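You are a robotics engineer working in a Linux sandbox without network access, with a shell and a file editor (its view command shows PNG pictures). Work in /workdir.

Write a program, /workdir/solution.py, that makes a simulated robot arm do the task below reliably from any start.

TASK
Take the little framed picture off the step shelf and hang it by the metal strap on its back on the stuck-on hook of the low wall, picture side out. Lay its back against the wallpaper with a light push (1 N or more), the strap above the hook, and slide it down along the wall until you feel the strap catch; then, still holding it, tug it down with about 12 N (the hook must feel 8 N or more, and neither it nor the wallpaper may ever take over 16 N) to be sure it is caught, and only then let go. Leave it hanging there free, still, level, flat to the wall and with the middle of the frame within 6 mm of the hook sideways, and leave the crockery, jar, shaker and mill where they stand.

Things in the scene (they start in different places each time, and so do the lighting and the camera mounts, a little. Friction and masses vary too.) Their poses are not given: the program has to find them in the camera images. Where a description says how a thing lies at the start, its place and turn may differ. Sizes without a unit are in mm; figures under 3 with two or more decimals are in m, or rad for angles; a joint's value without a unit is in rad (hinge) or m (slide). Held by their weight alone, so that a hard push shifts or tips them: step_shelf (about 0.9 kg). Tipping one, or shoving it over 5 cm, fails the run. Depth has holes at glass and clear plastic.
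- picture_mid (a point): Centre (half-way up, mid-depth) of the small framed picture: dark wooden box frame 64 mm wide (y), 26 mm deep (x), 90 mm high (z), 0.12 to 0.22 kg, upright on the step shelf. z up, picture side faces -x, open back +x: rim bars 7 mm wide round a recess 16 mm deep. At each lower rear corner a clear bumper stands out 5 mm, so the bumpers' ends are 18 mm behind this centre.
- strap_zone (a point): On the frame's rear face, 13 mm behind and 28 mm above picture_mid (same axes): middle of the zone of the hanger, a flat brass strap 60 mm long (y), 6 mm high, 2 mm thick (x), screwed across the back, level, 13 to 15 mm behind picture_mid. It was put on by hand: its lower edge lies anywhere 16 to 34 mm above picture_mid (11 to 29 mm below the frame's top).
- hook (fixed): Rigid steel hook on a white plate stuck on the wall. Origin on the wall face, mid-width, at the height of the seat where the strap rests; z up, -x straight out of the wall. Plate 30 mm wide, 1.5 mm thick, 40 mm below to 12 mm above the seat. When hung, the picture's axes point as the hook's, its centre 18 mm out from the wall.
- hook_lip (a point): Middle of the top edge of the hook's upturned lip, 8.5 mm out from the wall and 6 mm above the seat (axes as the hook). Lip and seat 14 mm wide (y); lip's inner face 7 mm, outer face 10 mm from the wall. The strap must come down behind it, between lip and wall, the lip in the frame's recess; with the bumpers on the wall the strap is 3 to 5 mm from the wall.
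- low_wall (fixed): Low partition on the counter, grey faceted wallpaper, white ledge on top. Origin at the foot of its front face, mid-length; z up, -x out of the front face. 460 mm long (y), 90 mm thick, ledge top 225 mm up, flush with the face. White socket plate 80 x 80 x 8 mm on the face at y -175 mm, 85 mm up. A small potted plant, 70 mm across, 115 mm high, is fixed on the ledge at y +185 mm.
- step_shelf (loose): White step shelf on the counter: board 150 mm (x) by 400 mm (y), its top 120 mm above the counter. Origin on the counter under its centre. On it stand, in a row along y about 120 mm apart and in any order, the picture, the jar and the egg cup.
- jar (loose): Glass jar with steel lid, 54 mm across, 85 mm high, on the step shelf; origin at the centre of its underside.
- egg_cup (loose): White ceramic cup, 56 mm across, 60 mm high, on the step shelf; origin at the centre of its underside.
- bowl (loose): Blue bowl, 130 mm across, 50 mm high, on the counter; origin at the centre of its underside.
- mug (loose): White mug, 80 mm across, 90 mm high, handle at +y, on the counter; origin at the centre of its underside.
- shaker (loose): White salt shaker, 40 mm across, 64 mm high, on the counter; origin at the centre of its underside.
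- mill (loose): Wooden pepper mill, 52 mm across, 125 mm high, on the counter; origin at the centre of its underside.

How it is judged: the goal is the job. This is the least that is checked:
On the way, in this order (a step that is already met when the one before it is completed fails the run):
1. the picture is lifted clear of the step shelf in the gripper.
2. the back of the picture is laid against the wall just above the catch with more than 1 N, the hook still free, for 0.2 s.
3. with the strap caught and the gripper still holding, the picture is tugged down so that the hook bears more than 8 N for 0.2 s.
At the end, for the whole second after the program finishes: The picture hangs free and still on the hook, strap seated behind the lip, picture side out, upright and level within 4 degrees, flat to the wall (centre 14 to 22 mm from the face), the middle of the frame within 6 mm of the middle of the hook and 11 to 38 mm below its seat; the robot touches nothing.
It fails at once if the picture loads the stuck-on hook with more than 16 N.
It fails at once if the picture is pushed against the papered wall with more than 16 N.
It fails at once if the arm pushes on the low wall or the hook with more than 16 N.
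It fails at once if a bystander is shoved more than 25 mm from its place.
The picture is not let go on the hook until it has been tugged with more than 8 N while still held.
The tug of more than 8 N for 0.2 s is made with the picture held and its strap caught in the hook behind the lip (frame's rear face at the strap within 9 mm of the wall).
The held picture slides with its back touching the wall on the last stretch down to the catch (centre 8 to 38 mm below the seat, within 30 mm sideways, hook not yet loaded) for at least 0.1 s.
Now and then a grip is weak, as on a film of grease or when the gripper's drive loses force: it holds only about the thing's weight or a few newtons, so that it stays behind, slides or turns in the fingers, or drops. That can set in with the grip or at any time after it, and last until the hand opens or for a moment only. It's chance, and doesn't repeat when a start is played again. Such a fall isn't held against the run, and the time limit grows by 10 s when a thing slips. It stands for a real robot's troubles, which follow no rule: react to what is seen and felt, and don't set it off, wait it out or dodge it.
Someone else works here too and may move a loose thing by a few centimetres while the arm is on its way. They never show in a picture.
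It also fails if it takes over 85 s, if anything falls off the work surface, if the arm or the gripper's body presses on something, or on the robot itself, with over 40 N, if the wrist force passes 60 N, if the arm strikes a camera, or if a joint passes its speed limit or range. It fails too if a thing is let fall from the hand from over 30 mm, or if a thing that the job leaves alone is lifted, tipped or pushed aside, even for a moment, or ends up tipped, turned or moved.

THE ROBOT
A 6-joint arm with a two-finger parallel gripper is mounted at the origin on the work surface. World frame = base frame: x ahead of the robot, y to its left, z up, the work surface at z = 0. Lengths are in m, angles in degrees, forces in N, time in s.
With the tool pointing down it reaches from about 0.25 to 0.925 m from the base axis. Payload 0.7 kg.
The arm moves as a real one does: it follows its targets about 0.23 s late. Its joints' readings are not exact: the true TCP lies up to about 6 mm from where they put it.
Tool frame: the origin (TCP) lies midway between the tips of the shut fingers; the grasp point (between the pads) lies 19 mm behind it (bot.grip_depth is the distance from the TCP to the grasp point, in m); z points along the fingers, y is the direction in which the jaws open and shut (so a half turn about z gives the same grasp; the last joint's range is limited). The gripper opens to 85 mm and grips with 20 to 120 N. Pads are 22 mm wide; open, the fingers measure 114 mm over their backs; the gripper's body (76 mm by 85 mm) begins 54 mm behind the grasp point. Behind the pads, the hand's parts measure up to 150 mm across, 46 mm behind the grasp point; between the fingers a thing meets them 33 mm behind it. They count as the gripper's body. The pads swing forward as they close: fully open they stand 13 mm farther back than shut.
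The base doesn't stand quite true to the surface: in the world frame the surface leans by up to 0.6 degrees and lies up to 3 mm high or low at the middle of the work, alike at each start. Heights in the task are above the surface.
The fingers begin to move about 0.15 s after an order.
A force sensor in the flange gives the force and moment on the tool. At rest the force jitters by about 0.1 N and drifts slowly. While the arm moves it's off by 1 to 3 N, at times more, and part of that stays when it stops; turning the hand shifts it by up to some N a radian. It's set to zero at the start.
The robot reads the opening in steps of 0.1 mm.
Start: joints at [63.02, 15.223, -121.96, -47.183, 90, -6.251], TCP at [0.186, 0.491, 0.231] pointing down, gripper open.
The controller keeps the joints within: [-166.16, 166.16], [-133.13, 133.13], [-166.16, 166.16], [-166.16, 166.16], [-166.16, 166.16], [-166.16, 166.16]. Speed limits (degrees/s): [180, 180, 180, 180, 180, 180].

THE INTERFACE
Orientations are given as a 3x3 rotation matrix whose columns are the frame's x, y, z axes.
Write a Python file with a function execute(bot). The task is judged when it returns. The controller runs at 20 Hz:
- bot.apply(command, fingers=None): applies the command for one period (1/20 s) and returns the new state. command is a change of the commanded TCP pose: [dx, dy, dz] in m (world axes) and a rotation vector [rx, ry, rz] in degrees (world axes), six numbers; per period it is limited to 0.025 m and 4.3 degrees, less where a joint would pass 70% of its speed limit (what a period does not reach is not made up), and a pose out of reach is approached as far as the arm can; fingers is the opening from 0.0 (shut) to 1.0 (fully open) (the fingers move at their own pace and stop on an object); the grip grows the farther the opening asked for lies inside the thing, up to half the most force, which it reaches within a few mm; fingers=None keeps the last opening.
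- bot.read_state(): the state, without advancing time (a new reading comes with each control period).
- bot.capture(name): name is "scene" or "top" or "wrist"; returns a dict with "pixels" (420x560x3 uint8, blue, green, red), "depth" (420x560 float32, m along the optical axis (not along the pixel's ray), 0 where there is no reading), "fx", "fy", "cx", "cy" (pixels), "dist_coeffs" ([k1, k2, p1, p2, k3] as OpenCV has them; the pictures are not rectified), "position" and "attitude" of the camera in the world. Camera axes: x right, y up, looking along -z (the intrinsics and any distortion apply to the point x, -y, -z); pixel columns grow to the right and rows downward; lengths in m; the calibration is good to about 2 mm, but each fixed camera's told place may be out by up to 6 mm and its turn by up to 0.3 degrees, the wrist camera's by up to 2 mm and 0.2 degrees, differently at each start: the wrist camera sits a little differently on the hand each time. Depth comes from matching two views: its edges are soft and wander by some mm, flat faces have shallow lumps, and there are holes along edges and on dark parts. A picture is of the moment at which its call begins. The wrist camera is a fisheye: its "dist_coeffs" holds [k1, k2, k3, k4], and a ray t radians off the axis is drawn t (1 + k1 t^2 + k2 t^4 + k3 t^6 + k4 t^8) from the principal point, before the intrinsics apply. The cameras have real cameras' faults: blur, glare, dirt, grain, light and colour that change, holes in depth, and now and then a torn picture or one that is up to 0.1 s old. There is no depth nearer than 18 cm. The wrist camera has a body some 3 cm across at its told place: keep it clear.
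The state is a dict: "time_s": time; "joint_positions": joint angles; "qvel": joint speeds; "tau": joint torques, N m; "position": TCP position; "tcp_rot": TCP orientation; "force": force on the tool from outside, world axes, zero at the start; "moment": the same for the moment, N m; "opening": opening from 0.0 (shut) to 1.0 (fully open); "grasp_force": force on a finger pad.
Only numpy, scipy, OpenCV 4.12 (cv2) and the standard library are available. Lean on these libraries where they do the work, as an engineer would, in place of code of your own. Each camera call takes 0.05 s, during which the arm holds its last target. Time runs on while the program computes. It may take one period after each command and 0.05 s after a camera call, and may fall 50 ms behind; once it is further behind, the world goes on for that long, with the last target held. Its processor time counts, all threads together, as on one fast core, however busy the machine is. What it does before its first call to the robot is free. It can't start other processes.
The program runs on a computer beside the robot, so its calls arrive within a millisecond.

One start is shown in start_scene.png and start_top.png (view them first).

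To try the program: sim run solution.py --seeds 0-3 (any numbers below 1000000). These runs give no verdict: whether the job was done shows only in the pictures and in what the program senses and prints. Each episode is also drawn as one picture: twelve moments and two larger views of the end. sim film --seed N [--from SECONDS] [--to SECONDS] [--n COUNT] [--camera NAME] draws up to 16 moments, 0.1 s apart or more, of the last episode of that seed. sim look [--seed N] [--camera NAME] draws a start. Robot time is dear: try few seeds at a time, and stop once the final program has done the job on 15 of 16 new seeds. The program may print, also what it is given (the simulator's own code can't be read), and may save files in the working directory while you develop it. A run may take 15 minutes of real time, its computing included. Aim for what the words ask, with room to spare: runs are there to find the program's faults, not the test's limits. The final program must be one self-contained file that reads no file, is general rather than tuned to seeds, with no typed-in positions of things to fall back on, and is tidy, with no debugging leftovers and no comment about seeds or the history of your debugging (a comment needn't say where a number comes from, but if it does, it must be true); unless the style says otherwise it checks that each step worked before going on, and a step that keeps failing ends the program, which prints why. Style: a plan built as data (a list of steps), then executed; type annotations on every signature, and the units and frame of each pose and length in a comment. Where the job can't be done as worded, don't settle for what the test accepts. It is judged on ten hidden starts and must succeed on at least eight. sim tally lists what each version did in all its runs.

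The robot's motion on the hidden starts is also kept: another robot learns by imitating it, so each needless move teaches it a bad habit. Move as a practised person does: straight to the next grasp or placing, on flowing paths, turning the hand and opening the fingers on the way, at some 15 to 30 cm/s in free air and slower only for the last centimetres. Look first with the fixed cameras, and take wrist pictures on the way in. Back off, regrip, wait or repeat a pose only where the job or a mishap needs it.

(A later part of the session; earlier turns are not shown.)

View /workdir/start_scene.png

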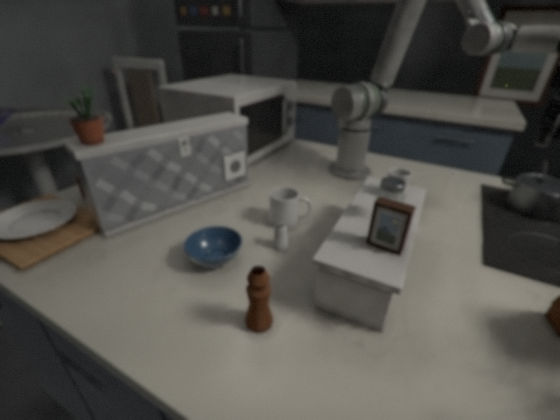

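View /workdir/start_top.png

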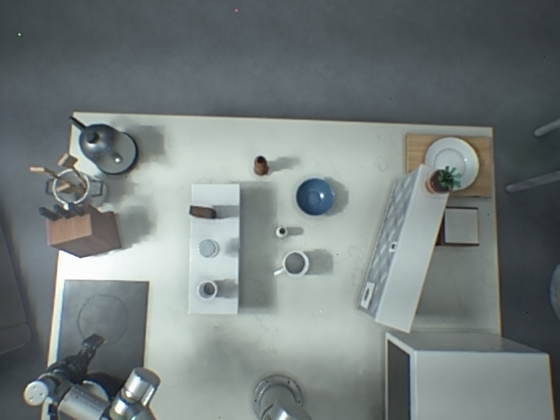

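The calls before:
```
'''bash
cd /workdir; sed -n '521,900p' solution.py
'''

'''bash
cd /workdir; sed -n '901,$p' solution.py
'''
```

```text
        return pose

    @property
    def time(self) -> float:
        return self.bot.read_state()["time_s"]

    @property
    def opening(self) -> float:
        """Gap between the pads (m)."""
        return self.state["opening"] * STROKE

    @property
    def wrench(self) -> Array:
        """Force (N) and moment (N m) on the tool, world axes."""
        return np.concatenate([self.state["force"], self.state["moment"]])

    def command(self, pose: Array) -> None:
        """Head for a tool pose (world) for one period, no faster than the controller carries out."""
        pose = step_towards(self.target, pose, 0.024, np.radians(4.2))
        swing = np.abs(joint_angles(pose) - joint_angles(self.target)).max() / np.radians(5.5)
        if swing > 1:
            pose = step_towards(self.target, pose, *np.divide(pose_gap(self.target, pose), swing))
        change = np.concatenate([pose[:3, 3] - self.target[:3, 3], np.degrees(rotvec_between(self.target, pose))])
        self.state, self.target = self.bot.apply(change, self.fingers / STROKE), pose

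    def shift(self, offset: Array) -> None:
        """Move the target by `offset` (m, world) in one period."""
        self.command(make_pose(offset) @ self.target)

    def wait(self, duration: float) -> None:
        for _ in range(round(duration / PERIOD)):
            self.command(self.target)

    def look(self, camera: str) -> View:
        return View(self.bot.capture(camera))

    def glide(self, route: Callable[[Array], list[Array]], goal: Callable[[], Array],
              end_speed: float = 0.02, cruise: float = CRUISE, last_stretch: float = 0.05) -> Iterator[float]:
        """Follow a smooth path to a goal (tool pose, world) that may be corrected on the way.

        `route` gives the corners (m, world) to be rounded for a goal.  The hand has finished turning
        `last_stretch` (m) before the end, and near the end corrections come before progress.
        After each period this yields the length left (m)."""
        start, pose, aim = self.target, self.target, goal()
        shares = np.linspace(0, 1, 120)
        progress, clock = 0.0, self.time - PERIOD
        while progress < 1 or pose_gap(self.target, aim)[0] > 1e-4 or pose_gap(self.target, aim)[1] > 1e-3:
            aim = step_towards(aim, goal(), 0.006, 0.04)
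            corners = np.array([start[:3, 3], *route(aim), aim[:3, 3]])
            degree = min(2, len(corners) - 1)
            knots = np.pad(np.linspace(0, 1, len(corners) - degree + 1), degree, mode="edge")
            points = BSpline(knots, corners, degree)(shares)
            pieces = np.linalg.norm(np.diff(points, axis=0), axis=1) + 1e-7
            length = np.append(0, np.cumsum(pieces))

            # Turn about the vertical the way that keeps the last joint in range, and tilt the rest.
            travel = joint_angles(aim) - joint_angles(start)
            yaw = travel[0] - travel[5]
            tilt = rotvec_between(start, make_pose(rotvec=-Z * yaw) @ aim)
            begin = min(last_stretch, 0.2 * length[-1])
            phase = np.clip((length - begin) / max(length[-1] - begin - last_stretch, 0.6 * length[-1]), 0, 1)
            turn = phase - np.sin(2 * np.pi * phase) / (4 * np.pi)

            middle = length[1:] - pieces / 2
            speed = np.sqrt(np.minimum(0.03 ** 2 + 2 * ACCELERATION * middle,
                                       end_speed ** 2 + ACCELERATION * (length[-1] - middle)))
            turning = np.diff(turn) * np.linalg.norm(tilt + Z * yaw) / TURN_RATE
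            times = np.append(0, np.cumsum(np.maximum(pieces / np.minimum(speed, cruise), turning)))

            elapsed, clock = min(self.time - clock, 2 * PERIOD), self.time
            left = length[-1] - np.interp(progress, shares, length)
            far, wide = pose_gap(aim, goal())
            correcting = left < 0.12 and (far > 0.004 or wide > 0.05)
            if not correcting and pose_gap(self.target, pose)[0] < 0.01 and pose_gap(self.target, pose)[1] < 0.1:
                progress = float(np.interp(np.interp(progress, shares, times) + elapsed, times, shares))
            done = np.interp(progress, shares, turn)
            pose = make_pose(rotvec=Z * yaw * done) @ make_pose(rotvec=tilt * done) @ start
            pose[:3, 3] = [np.interp(progress, shares, column) for column in points.T]
            self.command(pose)
            yield float(length[-1] - np.interp(progress, shares, length))

    def go(self, goal: Array, corners: list[Array], **pace: float) -> None:
        """Glide to a fixed tool pose round the given corners (m), all in the world frame."""
        for _ in self.glide(lambda aim: corners, lambda: goal, **pace):
            pass


# ------------------------------------------------------------------------------------ the job

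LEAN = np.radians(15)                         # of the hand to the picture side, to clear the wall
GRASP_POINT = np.array([-0.002, 0.0, 0.023])  # m, picture frame
SQUEEZE = 0.011               # m, how far inside the frame the fingers are sent
CARRY_HEIGHT = 0.245          # m, of the picture's foot above the counter: clear of jar and ledge
LAY_GAP = 0.006               # m, between bumpers and wall where feeling for the wall begins
LAY_HEIGHT = 0.005            # m, picture's centre above the seat there: any strap clears the lip
HIGHEST = -STRAP_RANGE[0] + 0.005   # m, its centre above the seat: the highest a true catch can be,
LOWEST = -STRAP_RANGE[1] - 0.018    # and the lowest, with the pads slid as far as they can
TOP_OUT = np.radians(0.3)     # lean of the picture's top from the wall; the push takes it up
PUSH, TUG = 2.5, 11.5         # N, on the wall and on the hook
WALL_FRICTION = 0.25          # share of the push that the wallpaper takes off the tug
PUSH_LEVER = 0.21             # m, from the force sensor down to the bumpers
CREEP, SLIDE = 0.003, 0.006   # m/s; the arm's lag turns each mm/s at a contact into 1 to 2 N
STIFFNESS = 5000.0            # N/m, of the arm against the hook


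@dataclass
class Hold:
    """How the picture sits in the hand."""
    pose: Array          # tool frame
    look: Array          # tool frame, as the edge fit has it, errors and all
    width: float         # m, between the pads
    force: float         # N, on a pad when the grip was new
    camera: Array        # wrist camera's pose, tool frame
    moved: float = 0.0   # wrist pictures in a row that showed it displaced
    slack: int = 0       # periods in a row with the pad force down
    faltered: bool = False   # whether the pad force has been down at all


@dataclass
class Job:
    """What is known about the scene.  Poses are in the world frame."""
    arm: Arm
    shelf: Array = field(init=False)         # pose of the shelf's board
    wall: Array = field(init=False)          # pose of the wall as the scene camera has it
    wallpaper: Array = field(init=False)     # its pattern as the scene camera has it
    hook_on_wall: Array = field(init=False)  # m, wall frame
    hook: Array = field(init=False)          # best estimate of the hook's pose
    clutter: Array = field(init=False)       # m, rows of x, y (world) and height of the other things
    picture: Sighting = field(init=False)    # where the picture last rested
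    front_votes: float = 0.0                 # for that pose having front and back the right way round
    home: Array = field(init=False)          # pose in which it stood on the shelf
    hold: Optional[Hold] = None
    tare: Array = field(init=False)          # N and N m, world axes: wrench with the picture held free


def hanging_grasp(job: Job, camera_side: int) -> Array:
    """Tool pose (picture frame) across the width, from above, leaning to the picture side.

    `camera_side` is 1 for the wrist camera over the picture's back and -1 for over its front."""
    pose = turned(make_pose(GRASP_POINT, -Y * LEAN), X if camera_side > 0 else Y)
    return pose @ make_pose(Z * job.arm.bot.grip_depth)


def way_in(job: Job) -> Array:
    """The move (world) that brings the picture one unit nearer to the wall by the base joint alone.

    Coming in this way, no joint has to reverse for the slide; the joints stick when they do."""
    wrist = job.hook[:3, 3] - job.hook[:3, 0] * (BUMPER_X + WRIST_LENGTH * np.sin(LEAN))
    tangent = np.cross(job.hook[:3, 2], wrist)
    return tangent / (tangent @ job.hook[:3, 0])


def lay_start(job: Job) -> Array:
    """The picture's pose (world) just off the wall and above the hook."""
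    bumpers = np.array([BUMPER_X, 0, -PICTURE_HALF[2]])
    laid = make_pose(np.array([0, 0, LAY_HEIGHT - PICTURE_HALF[2]]), -Y * TOP_OUT) @ make_pose(-bumpers)
    return make_pose(-LAY_GAP * way_in(job)) @ job.hook @ laid


def held_centre(job: Job) -> Array:
    """Centre of the held picture (m, hook frame)."""
    return (np.linalg.inv(job.hook) @ job.arm.pose @ job.hold.pose)[:3, 3]


def at_hook(job: Job, pose: Array) -> bool:
    """Whether a picture in this pose (world) may have the hook in its recess."""
    centre = (np.linalg.inv(job.hook) @ pose)[:3, 3]
    return bool(centre[0] > -0.032 and abs(centre[1]) < 0.03 and abs(centre[2]) < 0.06)


def way_up(job: Job, picture: Array) -> list[Array]:
    """Corners (m, world) of the TCP's way to carrying height, with the picture (pose, world) in hand."""
    start, out = job.arm.target[:3, 3], -job.hook[:3, 0]
    centre = (np.linalg.inv(job.hook) @ picture)[:3, 3]
    rise = CARRY_HEIGHT + PICTURE_HALF[2] - job.hook_on_wall[2] - centre[2]
    away = out * max(centre[0] + 0.10, 0)
    if at_hook(job, picture):
        free = start + Z * max(LAY_HEIGHT + 0.004 - centre[2], 0.004)
        return [free - Z * 0.003, free, free + out * 0.02, start + away + Z * rise]
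    return [start + 0.5 * away + Z * 0.55 * max(rise, 0), start + away + Z * max(rise, 0)]


def vote_on_front(job: Job, view: View, seen: Sighting) -> None:
    """Add what a sighting says about front and back, and turn the estimate round if outvoted."""
    if seen.quality > 0.4:
        job.front_votes += front_evidence(view, nearest_twin(seen.pose, job.picture.pose))
    if job.front_votes < 0:
        job.picture.pose, job.front_votes = turned(job.picture.pose, Z), -job.front_votes


def survey(job: Job) -> None:
    """Find shelf, wall, hook and picture with the fixed cameras."""
    top, scene = job.arm.look("top"), job.arm.look("scene")
    top_counter, scene_counter = find_counter(top), find_counter(scene)
    boards = find_patches(top, top_counter, SHELF_TOP, SHELF_SIZE, 0.014)
    ledges = find_patches(top, top_counter, LEDGE_TOP, LEDGE_SIZE, 0.012)
    if not boards or not ledges or max(boards[0].misfit, ledges[0].misfit) > 0.08:
        raise Mishap("the shelf or the wall is not in the top view")
    job.shelf, ledge = boards[0].pose, ledges[0].pose
    if ledge[:3, 0] @ (job.shelf[:3, 3] - ledge[:3, 3]) > 0:
        ledge = turned(ledge, Z)
    wall = fit_wall(scene, scene_counter, ledge @ make_pose(np.array([-LEDGE_SIZE[1] / 2, 0, -LEDGE_TOP])))
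    if wall is None:
        raise Mishap("the wall's face is not in the scene view")
    job.hook_on_wall, contrast = find_hook(face_image(scene, wall, -PLATE_THICKNESS)[0])
    if contrast < 0.05:
        raise Mishap("no hook plate shows on the wall")
    job.wall, job.hook = wall, wall @ make_pose(job.hook_on_wall)
    job.wallpaper = wallpaper_pattern(*face_image(scene, wall))

    views = (top, top_counter), (scene, scene_counter)
    sightings = [sight_picture(view, counter, STANDING, SHELF_TOP, job.shelf[:3, 3], 0.22) for view, counter in views]
    if not any(sightings):
        raise Mishap("the picture is not seen on the shelf")
    job.picture, job.front_votes = sightings[0] or sightings[1], 0.0
    for (view, counter), seen in zip(views, sightings):
        vote_on_front(job, view, seen or refine_either_way(view, counter, job.picture))
    job.home = job.picture.pose

    points = top.points()
    heights = top_counter.height(points)
    on_board = (np.abs(heights - SHELF_TOP) < 0.012) | (np.linalg.norm(points[:, :2] - job.home[:2, 3], axis=1) < 0.05)
    heights[on_board] = np.minimum(heights[on_board], SHELF_TOP)
    job.clutter = np.column_stack([points[:, :2], heights])[heights > 0.012]


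def close_in(job: Job, grasp: Callable[[], Array]) -> None:
    """Bring the open hand to a grasp (tool pose, world), following the picture with the wrist camera."""
    arm, known, fixes = job.arm, job.picture, []
    start, first_aim, hanging = arm.target, grasp(), at_hook(job, known.pose)
    last_seen = -np.inf     # s

    def route(aim: Array) -> list[Array]:
        near, above = (aim[:3, 3] - distance * aim[:3, 2] for distance in (0.03, 0.135))
        if pose_gap(start, first_aim)[0] < 0.11 and pose_gap(start, first_aim)[1] < 0.4:
            return [aim[:3, 3] - 0.06 * aim[:3, 2], near]
        rise = start[:3, 3] + 0.15 * (above - start[:3, 3])
        rise[2] = max(above[2], start[2, 3], CARRY_HEIGHT + 0.04)
        over = [np.append(above[:2], rise[2])] if above[2] < CARRY_HEIGHT else []
        return [rise, *over, above, near]

    def watch() -> bool:
        view = arm.look("wrist")
        counter, distance = find_counter(view), pose_gap(view.pose, known.pose)[0]
        seen = sight_picture(view, counter, known.rest, known.support, known.pose[:3, 3], 0.075)
        if seen is not None:
            usable = distance < 0.36 or pose_gap(seen.pose, known.pose)[0] > 0.02
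        else:
            seen = refine_either_way(view, counter, known)
            usable = distance < 0.26 and seen.quality > 0.6      # too near for depth
        if usable:
            pose = nearest_twin(seen.pose, known.pose)
            if pose_gap(pose, known.pose)[0] > 0.008:
                fixes.clear()
            fixes.append(pose)
            known.pose = median_pose([nearest_twin(fix, pose) for fix in fixes[-3:]])
        vote_on_front(job, view, seen)
        return usable

    arm.fingers = STROKE
    for tick, left in enumerate(arm.glide(route, grasp)):
        if hanging:
            continue
        if tick % (6 if left > 0.2 else 3) == 2 and left > 0.02 and watch():
            last_seen = arm.time
        if 0.025 < left < 0.04 and arm.time > last_seen + 0.65:
            raise Mishap("the wrist camera has lost sight of the picture")
    arm.wait(0.2)
    if not hanging:
        view = arm.look("wrist")
        seen = refine_either_way(view, find_counter(view), known)
        if seen.quality < 0.3:
            raise Mishap("the picture is not between the fingers")
        if seen.quality > 0.6:
            known.pose = seen.pose
        vote_on_front(job, view, seen)
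        if pose_gap(grasp(), arm.target)[0] > 0.008 or pose_gap(grasp(), arm.target)[1] > 0.2:
            raise Mishap("the hand is not where the picture needs it")


def reach(job: Job) -> None:
    """Put the open fingers round the standing picture, the hand the way round that turns it least."""
    def turning(side: int) -> float:
        grasp = hanging_grasp(job, side)
        now, pick, hang = (joint_angles(pose)[5] for pose in
                           (job.arm.target, job.picture.pose @ grasp, lay_start(job) @ grasp))
        return abs(pick - now) + abs(hang - pick) + 100 * (max(abs(pick), abs(hang)) > JOINT_ROOM[5])

    def grasp_now() -> Array:
        return job.picture.pose @ hanging_grasp(job, int(np.sign(towards_camera @ job.picture.pose[:3, 0])))

    towards_camera = min((1, -1), key=turning) * job.picture.pose[:3, 0]
    close_in(job, grasp_now)


def look_at_held(hold: Hold, view: View, guess: Array, freedoms: list[Array]) -> tuple[Array, float]:
    """The held picture's pose (tool frame) refined from `guess`, and how well it fits."""
    tool = view.pose @ np.linalg.inv(hold.camera)
    pose, quality = fit_edges(view, tool @ guess, freedoms)
    return np.linalg.inv(tool) @ pose, quality


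def close_fingers(job: Job) -> View:
    """Close on the picture between the fingers, note the hold, and return a wrist view of it."""
    arm = job.arm
    width = 2 * PICTURE_HALF[np.argmax(np.abs(arm.target[:3, 1] @ job.picture.pose[:3, :3]))]
    arm.fingers = width - SQUEEZE
    arm.wait(0.15)
    pose = np.linalg.inv(arm.pose) @ job.picture.pose     # the fingers have not touched it yet
    arm.wait(0.25 if width > 0.05 else 0.6)
    if abs(arm.opening - width) > 0.004:
        raise Mishap("the fingers did not close on the frame")
    view = arm.look("wrist")
    job.hold = Hold(pose, pose, arm.opening, arm.state["grasp_force"], np.linalg.inv(arm.pose) @ view.pose)
    return view


def grip(job: Job) -> None:
    """Close on the frame's sides, which centres and squares it."""
    view = close_fingers(job)
    hold = job.hold
    hold.look, quality = look_at_held(hold, view, hold.pose, [SHIFT_X, SHIFT_Y, SHIFT_Z, PITCH, YAW])
    if quality > 0.5:
        moved = np.linalg.inv(hold.pose) @ hold.look
        hold.pose = hold.pose @ make_pose(Y * moved[1, 3], Z * rotvec_between(np.eye(4), moved)[2])
    if job.picture.support == SHELF_TOP:
        job.home = job.picture.pose


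def still_held(job: Job) -> bool:
    return job.hold is not None and job.arm.opening > job.hold.width - 0.005


def check_held(job: Job) -> None:
    if not still_held(job):
        raise Mishap("the picture has slipped out of the fingers")


def check_firm(job: Job, view: Optional[View] = None) -> None:
    """Raise if the grip has gone slack or, given a wrist view, if the picture has moved in it."""
    check_held(job)
    hold = job.hold
    if view is None:
        hold.slack = hold.slack + 1 if job.arm.state["grasp_force"] < 0.75 * hold.force else 0
        hold.faltered |= hold.slack > 0
    else:
        pose, quality = look_at_held(hold, view, hold.look, [SHIFT_X, SHIFT_Z, PITCH])
        shift, turn = pose_gap(pose, hold.look)
        if quality < 0.3:     # far out of place, or only dazzled
            hold.moved += 0.5
        else:
            hold.moved = hold.moved + 1 if shift > 0.009 or turn > np.radians(3) else 0
    if hold.slack >= 5:
        raise Mishap("the grip has gone slack")
    if hold.moved >= 2:
        raise Mishap("the picture has moved in the fingers")


def sight_hook(job: Job, view: View) -> Optional[Array]:
    """The hook's pose (world) from a wrist view, by way of the wallpaper, as the picture may hide it."""
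    wall = fit_wall(view, find_counter(view), job.wall)
    if wall is None:
        return None
    image, clear = face_image(view, wall)
    offset, agreement = match_wallpaper(wallpaper_pattern(image, clear), job.wallpaper)
    if clear.mean() < 0.15 or agreement < 0.5:
        return None
    return wall @ make_pose(job.hook_on_wall + Y * offset)


def carry(job: Job) -> None:
    """Lift the picture and bring it to just before the wall, the strap above the hook."""
    arm, fixes = job.arm, []
    hanging = at_hook(job, job.picture.pose)
    lift = way_up(job, job.picture.pose)

    def route(aim: Array) -> list[Array]:
        if hanging:
            return lift[:2]
        return [*lift, aim[:3, 3] - 0.15 * way_in(job) + Z * 0.10, aim[:3, 3] - 0.03 * way_in(job) + Z * 0.02]
```

```text

    for tick, left in enumerate(arm.glide(route, lambda: lay_start(job) @ np.linalg.inv(job.hold.pose), 0.01)):
        check_firm(job)
        if hanging:
            continue
        if tick % (4 if left > 0.25 else 3) == 2 and left > 0.008:
            view = arm.look("wrist")
            check_firm(job, view)
            if left < 0.25 and (hook := sight_hook(job, view)) is not None:
                fixes.append(hook)
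                job.hook = median_pose(fixes[-3:])
        if left < 0.03 and not fixes:
            raise Mishap("the wrist camera does not find the wall")


def loads(job: Job) -> tuple[float, float]:
    """How hard (N) the held picture is pushed off the wall, and how hard it is held up.

    The push is read from the moment, which is much steadier than the force."""
    wrench = job.arm.wrench - job.tare
    return float(wrench[3:] @ job.hook[:3, 1] / PUSH_LEVER), float(wrench[:3] @ job.hook[:3, 2])


def creep(job: Job, inward: float, downward: float) -> None:
    """Move for one period at these speeds (m/s) towards the wall and down it.

    At a contact, one period of negative speed takes back what the lagging arm has yet to carry out."""
    job.arm.shift((inward * way_in(job) - downward * job.hook[:3, 2]) * PERIOD)
    check_held(job)


def lay(job: Job) -> None:
    """Feel for the wall, and press the picture's back lightly against it."""
    arm, wrenches, pushes = job.arm, [], [0.0]
    earliest, latest = (-0.0025, 0.0018) if job.hold.faltered else (-0.004, 0.003)   # m, for the touch
    sink = 0.7 * CREEP      # m/s; keeps the joints running the way the slide will need them
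    for tick in range(10):
        creep(job, 2 * CREEP if tick < 5 else CREEP, sink)
        wrenches.append(arm.wrench)
        if (arm.wrench - wrenches[0])[3:] @ job.hook[:3, 1] > 2.0 * PUSH_LEVER:
            raise Mishap("the picture touches something before the wall")
    job.tare = np.mean(wrenches[-5:], axis=0)
    while pushes[-1] < 0.7:
        creep(job, CREEP, sink)
        check_firm(job)
        pushes.append(loads(job)[0])
        if len(pushes) > 16 and np.median(pushes[-7:]) - np.median(pushes[:9]) > 0.19:
            raise Mishap("the picture turns in the fingers")
        if held_centre(job)[0] + BUMPER_X > latest:
            raise Mishap("the wall is not felt where it was seen")
    touch = held_centre(job)[0]
    creep(job, -CREEP * 0.18 / PERIOD, sink)
    if touch + BUMPER_X < earliest:
        raise Mishap("the wall is felt sooner than it should be")
    steady, began = 0, arm.time
    while steady < 5:
        push = loads(job)[0]
        steady = steady + 1 if push > 1.5 else 0
        creep(job, CREEP / 4 * (push < 1.6 and arm.time > began + 0.25), sink / 2)
        if held_centre(job)[0] > touch + 0.001 or arm.time > began + 3:
            raise Mishap("the picture gives way in the fingers")


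def slide(job: Job) -> None:
    """Slide down the wall under a light push until the strap catches."""
    eased = 0.0     # m, how far the push has been adjusted; kept small, as the strap's slot is narrow
    while True:
        push, lift = loads(job)
        if lift > 1.8 + 0.4 * min(push, 6.0):
            break
        if held_centre(job)[2] < LOWEST:
            raise Mishap("the strap did not catch")
        step = np.clip(eased + 2e-4 * (PUSH - push) * PERIOD, -0.0004, 0.0004) - eased
        eased += step
        creep(job, step / PERIOD, SLIDE)
    creep(job, 0.0, -SLIDE)


def tug(job: Job) -> None:
    """Pull down until the hook has borne nearly the whole of TUG for a moment.

    The pull comes from the shoulder alone, as the other joints would add side forces.  Should the
    pads slide, it goes on until the frame is seated in the hand."""
    arm = job.arm
    lever = np.linalg.norm(job.hook[:2, 3])     # m
    under_way, borne = SLIDE * 0.12, 0          # m, commanded but not yet carried out; periods
    while borne < 8:
        push, lift = loads(job)
        missing = TUG + WALL_FRICTION * min(push, 8.0) - lift
        borne = borne + 1 if missing < 1.5 else 0
        step = float(np.clip(0.3 * (missing / STIFFNESS - under_way), 0, CREEP * PERIOD)) * (missing > 0.8)
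        under_way = 0.8 * under_way + step
        base = joint_angles(arm.target)[0]
        turn = np.array([-np.sin(base), np.cos(base), 0]) * step / lever
        arm.command(make_pose(SHOULDER, turn) @ make_pose(-SHOULDER) @ arm.target)
        check_held(job)
        if lift > 7.0 and held_centre(job)[2] > HIGHEST:
            raise Mishap("the picture caught too high for the strap to be in the hook")
        if held_centre(job)[2] < LOWEST:
            raise Mishap("the tug does not build up")


def let_go(job: Job) -> None:
    """Open the hand and draw it back along the fingers."""
    arm = job.arm
    arm.fingers, job.hold = STROKE, None
    arm.wait(0.3)
    arm.go(arm.target @ make_pose(-Z * 0.075), [])
    arm.wait(0.25)


def sight_hanging(job: Job, scene: View) -> Optional[Array]:
    """The picture's pose (hook frame) if the scene view shows it on the hook."""
    hook = job.wall @ make_pose(job.hook_on_wall)
    fits = [fit_edges(scene, hook @ make_pose(np.array([-BUMPER_X, y, -z])), [SHIFT_Y, SHIFT_Z, ROLL])
            for y, z in product((-0.007, 0.0, 0.007), STRAP_RANGE)]
    pose, quality = max(fits, key=lambda fit: fit[1])
    return np.linalg.inv(hook) @ pose if quality > 0.3 and front_evidence(scene, pose) > 0.3 else None


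def hang_up(job: Job) -> None:
    """Leave the picture to the hook."""
    job.picture = Sighting(job.arm.pose @ job.hold.pose, STANDING, 0.0, 1.0)
    let_go(job)


def inspect(job: Job) -> None:
    """Check that the picture hangs level and on the middle of the hook."""
    pose, quality = fit_edges(job.arm.look("wrist"), job.picture.pose, [SHIFT_X, SHIFT_Y, SHIFT_Z, ROLL])
    pose = np.linalg.inv(job.hook) @ pose
    if quality < 0.6 or pose[2, 3] < -0.05 or abs(rotvec_between(np.eye(4), pose)[0]) > np.radians(3):
        pose = sight_hanging(job, job.arm.look("scene"))     # blurred, but it sees the whole face
    if pose is None:
        raise Mishap("the picture is not seen on the hook")
    aside, roll = 1e3 * pose[1, 3], np.degrees(rotvec_between(np.eye(4), pose)[0])   # mm, degrees
    report = f"it hangs {aside:+.1f} mm from the hook's middle and {roll:+.1f} degrees from level"
    if abs(aside) > 5.5 or abs(roll) > 3.8:
        raise Mishap(report)
    print(report)


# ------------------------------------------------------------------------------ after a mishap

# Points (m, tool frame) on fingers, links, body, wrist and camera, at a grasp and on the way to it.
HAND = np.vstack([part.reshape(-1, 3) - Z * back for back in (0.0, 0.05) for part in (
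    grid([-0.011, 0.011], [-0.057, -0.043, 0.043, 0.057], [-0.015, -0.035]),
    grid([-0.02, 0.02], np.linspace(-0.075, 0.075, 7), [-0.065, -0.09]),
    grid([-0.04, 0.0, 0.04], [-0.045, 0.0, 0.045], np.linspace(-0.075, -0.26, 8)),
    grid([0.065, 0.085], [-0.017, 0.017], [-0.125, -0.16]))])


def estimate_slip(job: Job) -> None:
    """Find anew how the picture sits between the pads, however far it has slid or turned."""
    hold, view = job.hold, job.arm.look("wrist")
    guesses = [hold.look @ make_pose(GRASP_POINT, Y * turn) @ make_pose(Z * slip - GRASP_POINT)
               for slip, turn in product((0.0, -0.008, -0.016, -0.024, 0.008), (0.0, -0.1, 0.1))]
    fits = [look_at_held(hold, view, guess, [SHIFT_X, SHIFT_Z, PITCH]) for guess in guesses]
    pose, quality = max(fits, key=lambda fit: fit[1] - np.dot(pose_gap(fit[0], hold.look), (5.0, 0.8)))
    if quality > 0.4:     # of fits that are about as good, the one with the least slip
        hold.pose = pose


def fetch_over(job: Job, place: Array, clearance: float) -> None:
    """Carry the held picture to `clearance` (m) above a pose (world)."""
    arm = job.arm
    now = arm.target @ job.hold.pose
    goal = make_pose(Z * clearance) @ place @ np.linalg.inv(job.hold.pose)
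    above = goal[:3, 3] + Z * (CARRY_HEIGHT + PICTURE_HALF[2] - place[2, 3] - clearance)
    corners = [*way_up(job, now), above, goal[:3, 3] + Z * 0.04]
    for _ in arm.glide(lambda aim: corners, lambda: goal):
        check_held(job)
    arm.wait(0.2)


def set_down(job: Job, place: Array) -> None:
    """Lower the held picture from above a pose (world) until its support is felt."""
    arm, speed = job.arm, 0.010     # m/s
    goal = place @ np.linalg.inv(job.hold.pose)
    if arm.target[2, 3] > goal[2, 3] + 0.014:
        arm.go(make_pose(Z * 0.012) @ goal, [], end_speed=speed)
        arm.wait(0.15)
    lowest = min(goal[2, 3], (place @ np.linalg.inv(job.hold.look))[2, 3]) - 0.010     # m, slid or not
    forces = [arm.wrench[2]]
    while arm.pose[2, 3] > lowest and still_held(job):
        arm.shift(-Z * speed * PERIOD)
        forces.append(arm.wrench[2])
        if len(forces) > 4 and min(forces[-2:]) > np.median(forces[:4]) + 1.5:
            arm.shift(Z * speed * 0.15)
            break


def put_back(job: Job) -> None:
    """Stand the picture on the shelf again if it is still held, so that it can be gripped afresh."""
    job.arm.wait(0.35)
    if still_held(job):
        estimate_slip(job)
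        now = job.arm.pose @ job.hold.pose
        place = job.home
        if np.linalg.norm(now[:2, 3] - place[:2, 3]) > 0.015:
            fetch_over(job, place, 0.03)
            estimate_slip(job)
        set_down(job, place)


def over_shelf(job: Job, pose: Array) -> bool:
    """Whether a pose (world) lies above the shelf's board."""
    across, along = np.abs((np.linalg.inv(job.shelf) @ pose)[:2, 3])
    return bool(along < SHELF_SIZE[0] / 2 and across < SHELF_SIZE[1] / 2)


def look_around(job: Job, near: Array, radius: float) -> Optional[Sighting]:
    """The picture, resting in any way within `radius` (m) of `near` (m, world), by all cameras."""
    views = [job.arm.look(camera) for camera in ("wrist", "top", "scene")]
    if (pose := sight_hanging(job, views[2])) is not None:
        return Sighting(job.hook @ make_pose(pose[:3, 3]), STANDING, 0.0, 1.0)
    sightings = []
    for view in views:
        counter = find_counter(view)
        for rest, support in product((STANDING, FLAT, ON_SIDE), (SHELF_TOP, 0.0)):
            seen = sight_picture(view, counter, rest, support, near, radius)
            if seen is not None and (support == 0.0 or over_shelf(job, seen.pose)):
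                sightings.append(seen)
    if not sightings:
        return None
    best = max(sightings, key=lambda seen: seen.quality)
    best = next(seen for seen in sightings if seen.rest == best.rest      # the wrist camera's, if any
                and pose_gap(seen.pose, best.pose)[0] < 0.025)
    best.pose = nearest_twin(best.pose, job.home)
    if pose_gap(best.pose, job.home)[0] < 0.04 and pose_gap(best.pose, job.home)[1] < 0.5:
        return best      # it stands as it stood before
    fits = [(view, refine_either_way(view, find_counter(view), best)) for view in views]
    same = [(view, seen.pose) for view, seen in fits if seen.quality > 0.35]
    job.front_votes = sum(front_evidence(view, nearest_twin(pose, best.pose)) for view, pose in same)
    if job.front_votes < 0:
        best.pose, job.front_votes = turned(best.pose, Z), -job.front_votes
    upright = sum(top_evidence(view, nearest_twin(pose, best.pose)) for view, pose in same)
    if upright + 0.3 * best.pose[2, 2] < 0:       # in doubt, a standing picture stands on its foot
        best.pose = turned(best.pose, X)
    return best


def find_again(job: Job) -> None:
    """Open the hand, clear the view, and find where the picture has come to rest."""
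    arm = job.arm
    if still_held(job) or pose_gap(arm.target, job.picture.pose)[0] < 0.06:
        let_go(job)
    else:
        arm.fingers, job.hold = STROKE, None
        arm.wait(0.3)
    seen = look_around(job, arm.target[:3, 3], 0.45)
    if seen is None:     # the arm may be hiding it
        aside = np.append(unit(job.shelf[:2, 3]) * 0.33, CARRY_HEIGHT + 0.1)     # m, world
        arm.go(make_pose(aside - arm.target[:3, 3]) @ arm.target, [np.append(arm.target[:2, 3], aside[2])])
        arm.wait(0.3)
        seen = look_around(job, aside, 0.6)
    if seen is None:
        raise Mishap("the picture is nowhere to be seen")
    job.picture = seen


def is_workable(tool: Array, counter_z: float, clutter: cKDTree, heights: Array) -> bool:
    """Whether the arm can take a tool pose (world) clear of the counter (at `counter_z`, m) and the clutter."""
    joints = joint_angles(tool)
    if (-tool[2, 2] < np.cos(np.radians(62)) or np.any(np.abs(joints) > JOINT_ROOM)
            or joints[2] > -0.4 or np.sin(joints[4]) < 0.4):
        return False
    # The undersides of the wrist link and the forearm, in the frame that turns with the base.
    slopes = np.cumsum(joints[1:4] * [1, -1, 1])
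    links = np.array([UPPER_ARM, FOREARM, WRIST_LINK])[:, None] * np.column_stack([np.sin(slopes), 0 * slopes, np.cos(slopes)])
    elbow, end, wrist = SHOULDER + np.cumsum(links, axis=0)
    limbs = np.vstack([
        (np.linspace(start, stop, 9)[:, None] + grid([-0.035, 0.035], ys, [-0.042]).reshape(-1, 3)).reshape(-1, 3)
        for start, stop, ys in ((elbow, end, [-0.02, 0.01, 0.04]), (end, end, np.linspace(-0.065, 0.08, 7)),
                                (end, wrist, [0.02, 0.057, 0.095]))])
    points = np.vstack([transform(tool, HAND), transform(make_pose(rotvec=Z * joints[0]), limbs)])
    return all(point[2] - counter_z > heights[near].max(initial=0.0) + 0.002
               for point, near in zip(points, clutter.query_ball_point(points[:, :2], 0.014)))


def plan_righting(job: Job) -> tuple[Array, Array]:
    """A grasp (picture frame) on the fallen picture and a pose (world) in which to put it on the shelf.

    It is stood up at once if the hand has room for that, and otherwise laid where the hand will."""
    fallen, clutter = job.picture.pose, cKDTree(job.clutter[:, :2])
    counter_z = job.home[2, 3] - SHELF_TOP - PICTURE_HALF[2]
    spot = job.shelf[:3, 3] + job.shelf[:3, 1] * (job.shelf[:3, 1] @ (job.home[:3, 3] - job.shelf[:3, 3]))
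    up = np.round(fallen[2, :3])     # picture frame
    options = []
    for jaw, tilt in product((X, -X, Y, -Y), np.radians([0, 30, -30, 45, -45])):
        if jaw @ up:
            continue
        along = -Rotation.from_rotvec(jaw * tilt).apply(up)
        grasp = upright_pose(along * (job.arm.bot.grip_depth - max(np.abs(along) @ PICTURE_HALF - 0.024, 0.006)),
                             np.cross(jaw, along), along)
        if not is_workable(fallen @ grasp, counter_z, clutter, job.clutter[:, 2]):
            continue
        for new_up, yaw in product((up, np.cross(jaw, up), -np.cross(jaw, up)), np.arange(8) * np.pi / 4):
            centre = np.append(spot[:2], counter_z + SHELF_TOP + np.abs(new_up) @ PICTURE_HALF)
            level = upright_pose(centre, job.shelf[:3, 0], job.home[:3, 2]) @ make_pose(rotvec=Z * yaw)
            place = level @ np.linalg.inv(upright_pose(np.zeros(3), jaw, new_up))
            turning = np.abs(np.diff([joint_angles(pose)[5] for pose in
                                      (job.arm.target, fallen @ grasp, place @ grasp)])).sum()
            options.append((-100 * new_up[2] + turning - 5 * abs(tilt), grasp, place))
    for _, grasp, place in sorted(options, key=lambda option: option[0]):
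        if is_workable(place @ grasp, counter_z, clutter, job.clutter[:, 2]):
            return grasp, place
    raise Mishap("there is no room for the hand where the picture lies")


def stand_up(job: Job) -> None:
    """Stand a fallen picture on the shelf, in two goes if it has to be."""
    goes = 0
    while job.picture.pose[2, 2] < 0.9 or not (job.picture.support or at_hook(job, job.picture.pose)):
        if (goes := goes + 1) > 3:
            raise Mishap("the picture will not stand")
        grasp, place = plan_righting(job)
        fallen = job.picture.pose
        close_in(job, lambda: nearest_twin(job.picture.pose, fallen) @ grasp)
        job.picture.pose = nearest_twin(job.picture.pose, fallen)
        close_fingers(job)
        fetch_over(job, place, 0.012)
        set_down(job, place)
        find_again(job)


# ----------------------------------------------------------------------------------- the plan

@dataclass(frozen=True)
class Step:
    name: str
    action: Callable[[Job], None]


SURVEY = [Step("survey the scene", survey)]
HANG = [
    Step("reach for the picture", reach),
    Step("grip it", grip),
    Step("carry it to the wall", carry),
    Step("lay it against the wall", lay),
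    Step("slide it down to the catch", slide),
    Step("tug it", tug),
    Step("let go", hang_up),
    Step("check how it hangs", inspect),
]
RECOVER = [
    Step("put the picture back", put_back),
    Step("find it again", find_again),
    Step("stand it up", stand_up),
]
MOST_FAILURES = 5   # of any one step


def execute(bot: Any) -> None:
    """Run the plan; after a mishap, recover and take it up again from the reach."""
    cv2.setNumThreads(1)
    job, failures = Job(Arm(bot)), Counter()
    plan = SURVEY + HANG
    while plan:
        step = plan.pop(0)
        try:
            step.action(job)
        except Mishap as mishap:
            print(f"could not {step.name} at {job.arm.time:.1f} s: {mishap}")
            failures[step.name] += 1
            if failures[step.name] == MOST_FAILURES:
                print(f"giving up: failed {MOST_FAILURES} times to {step.name}")
                return
            plan = (SURVEY if step in SURVEY else RECOVER) + HANG
```

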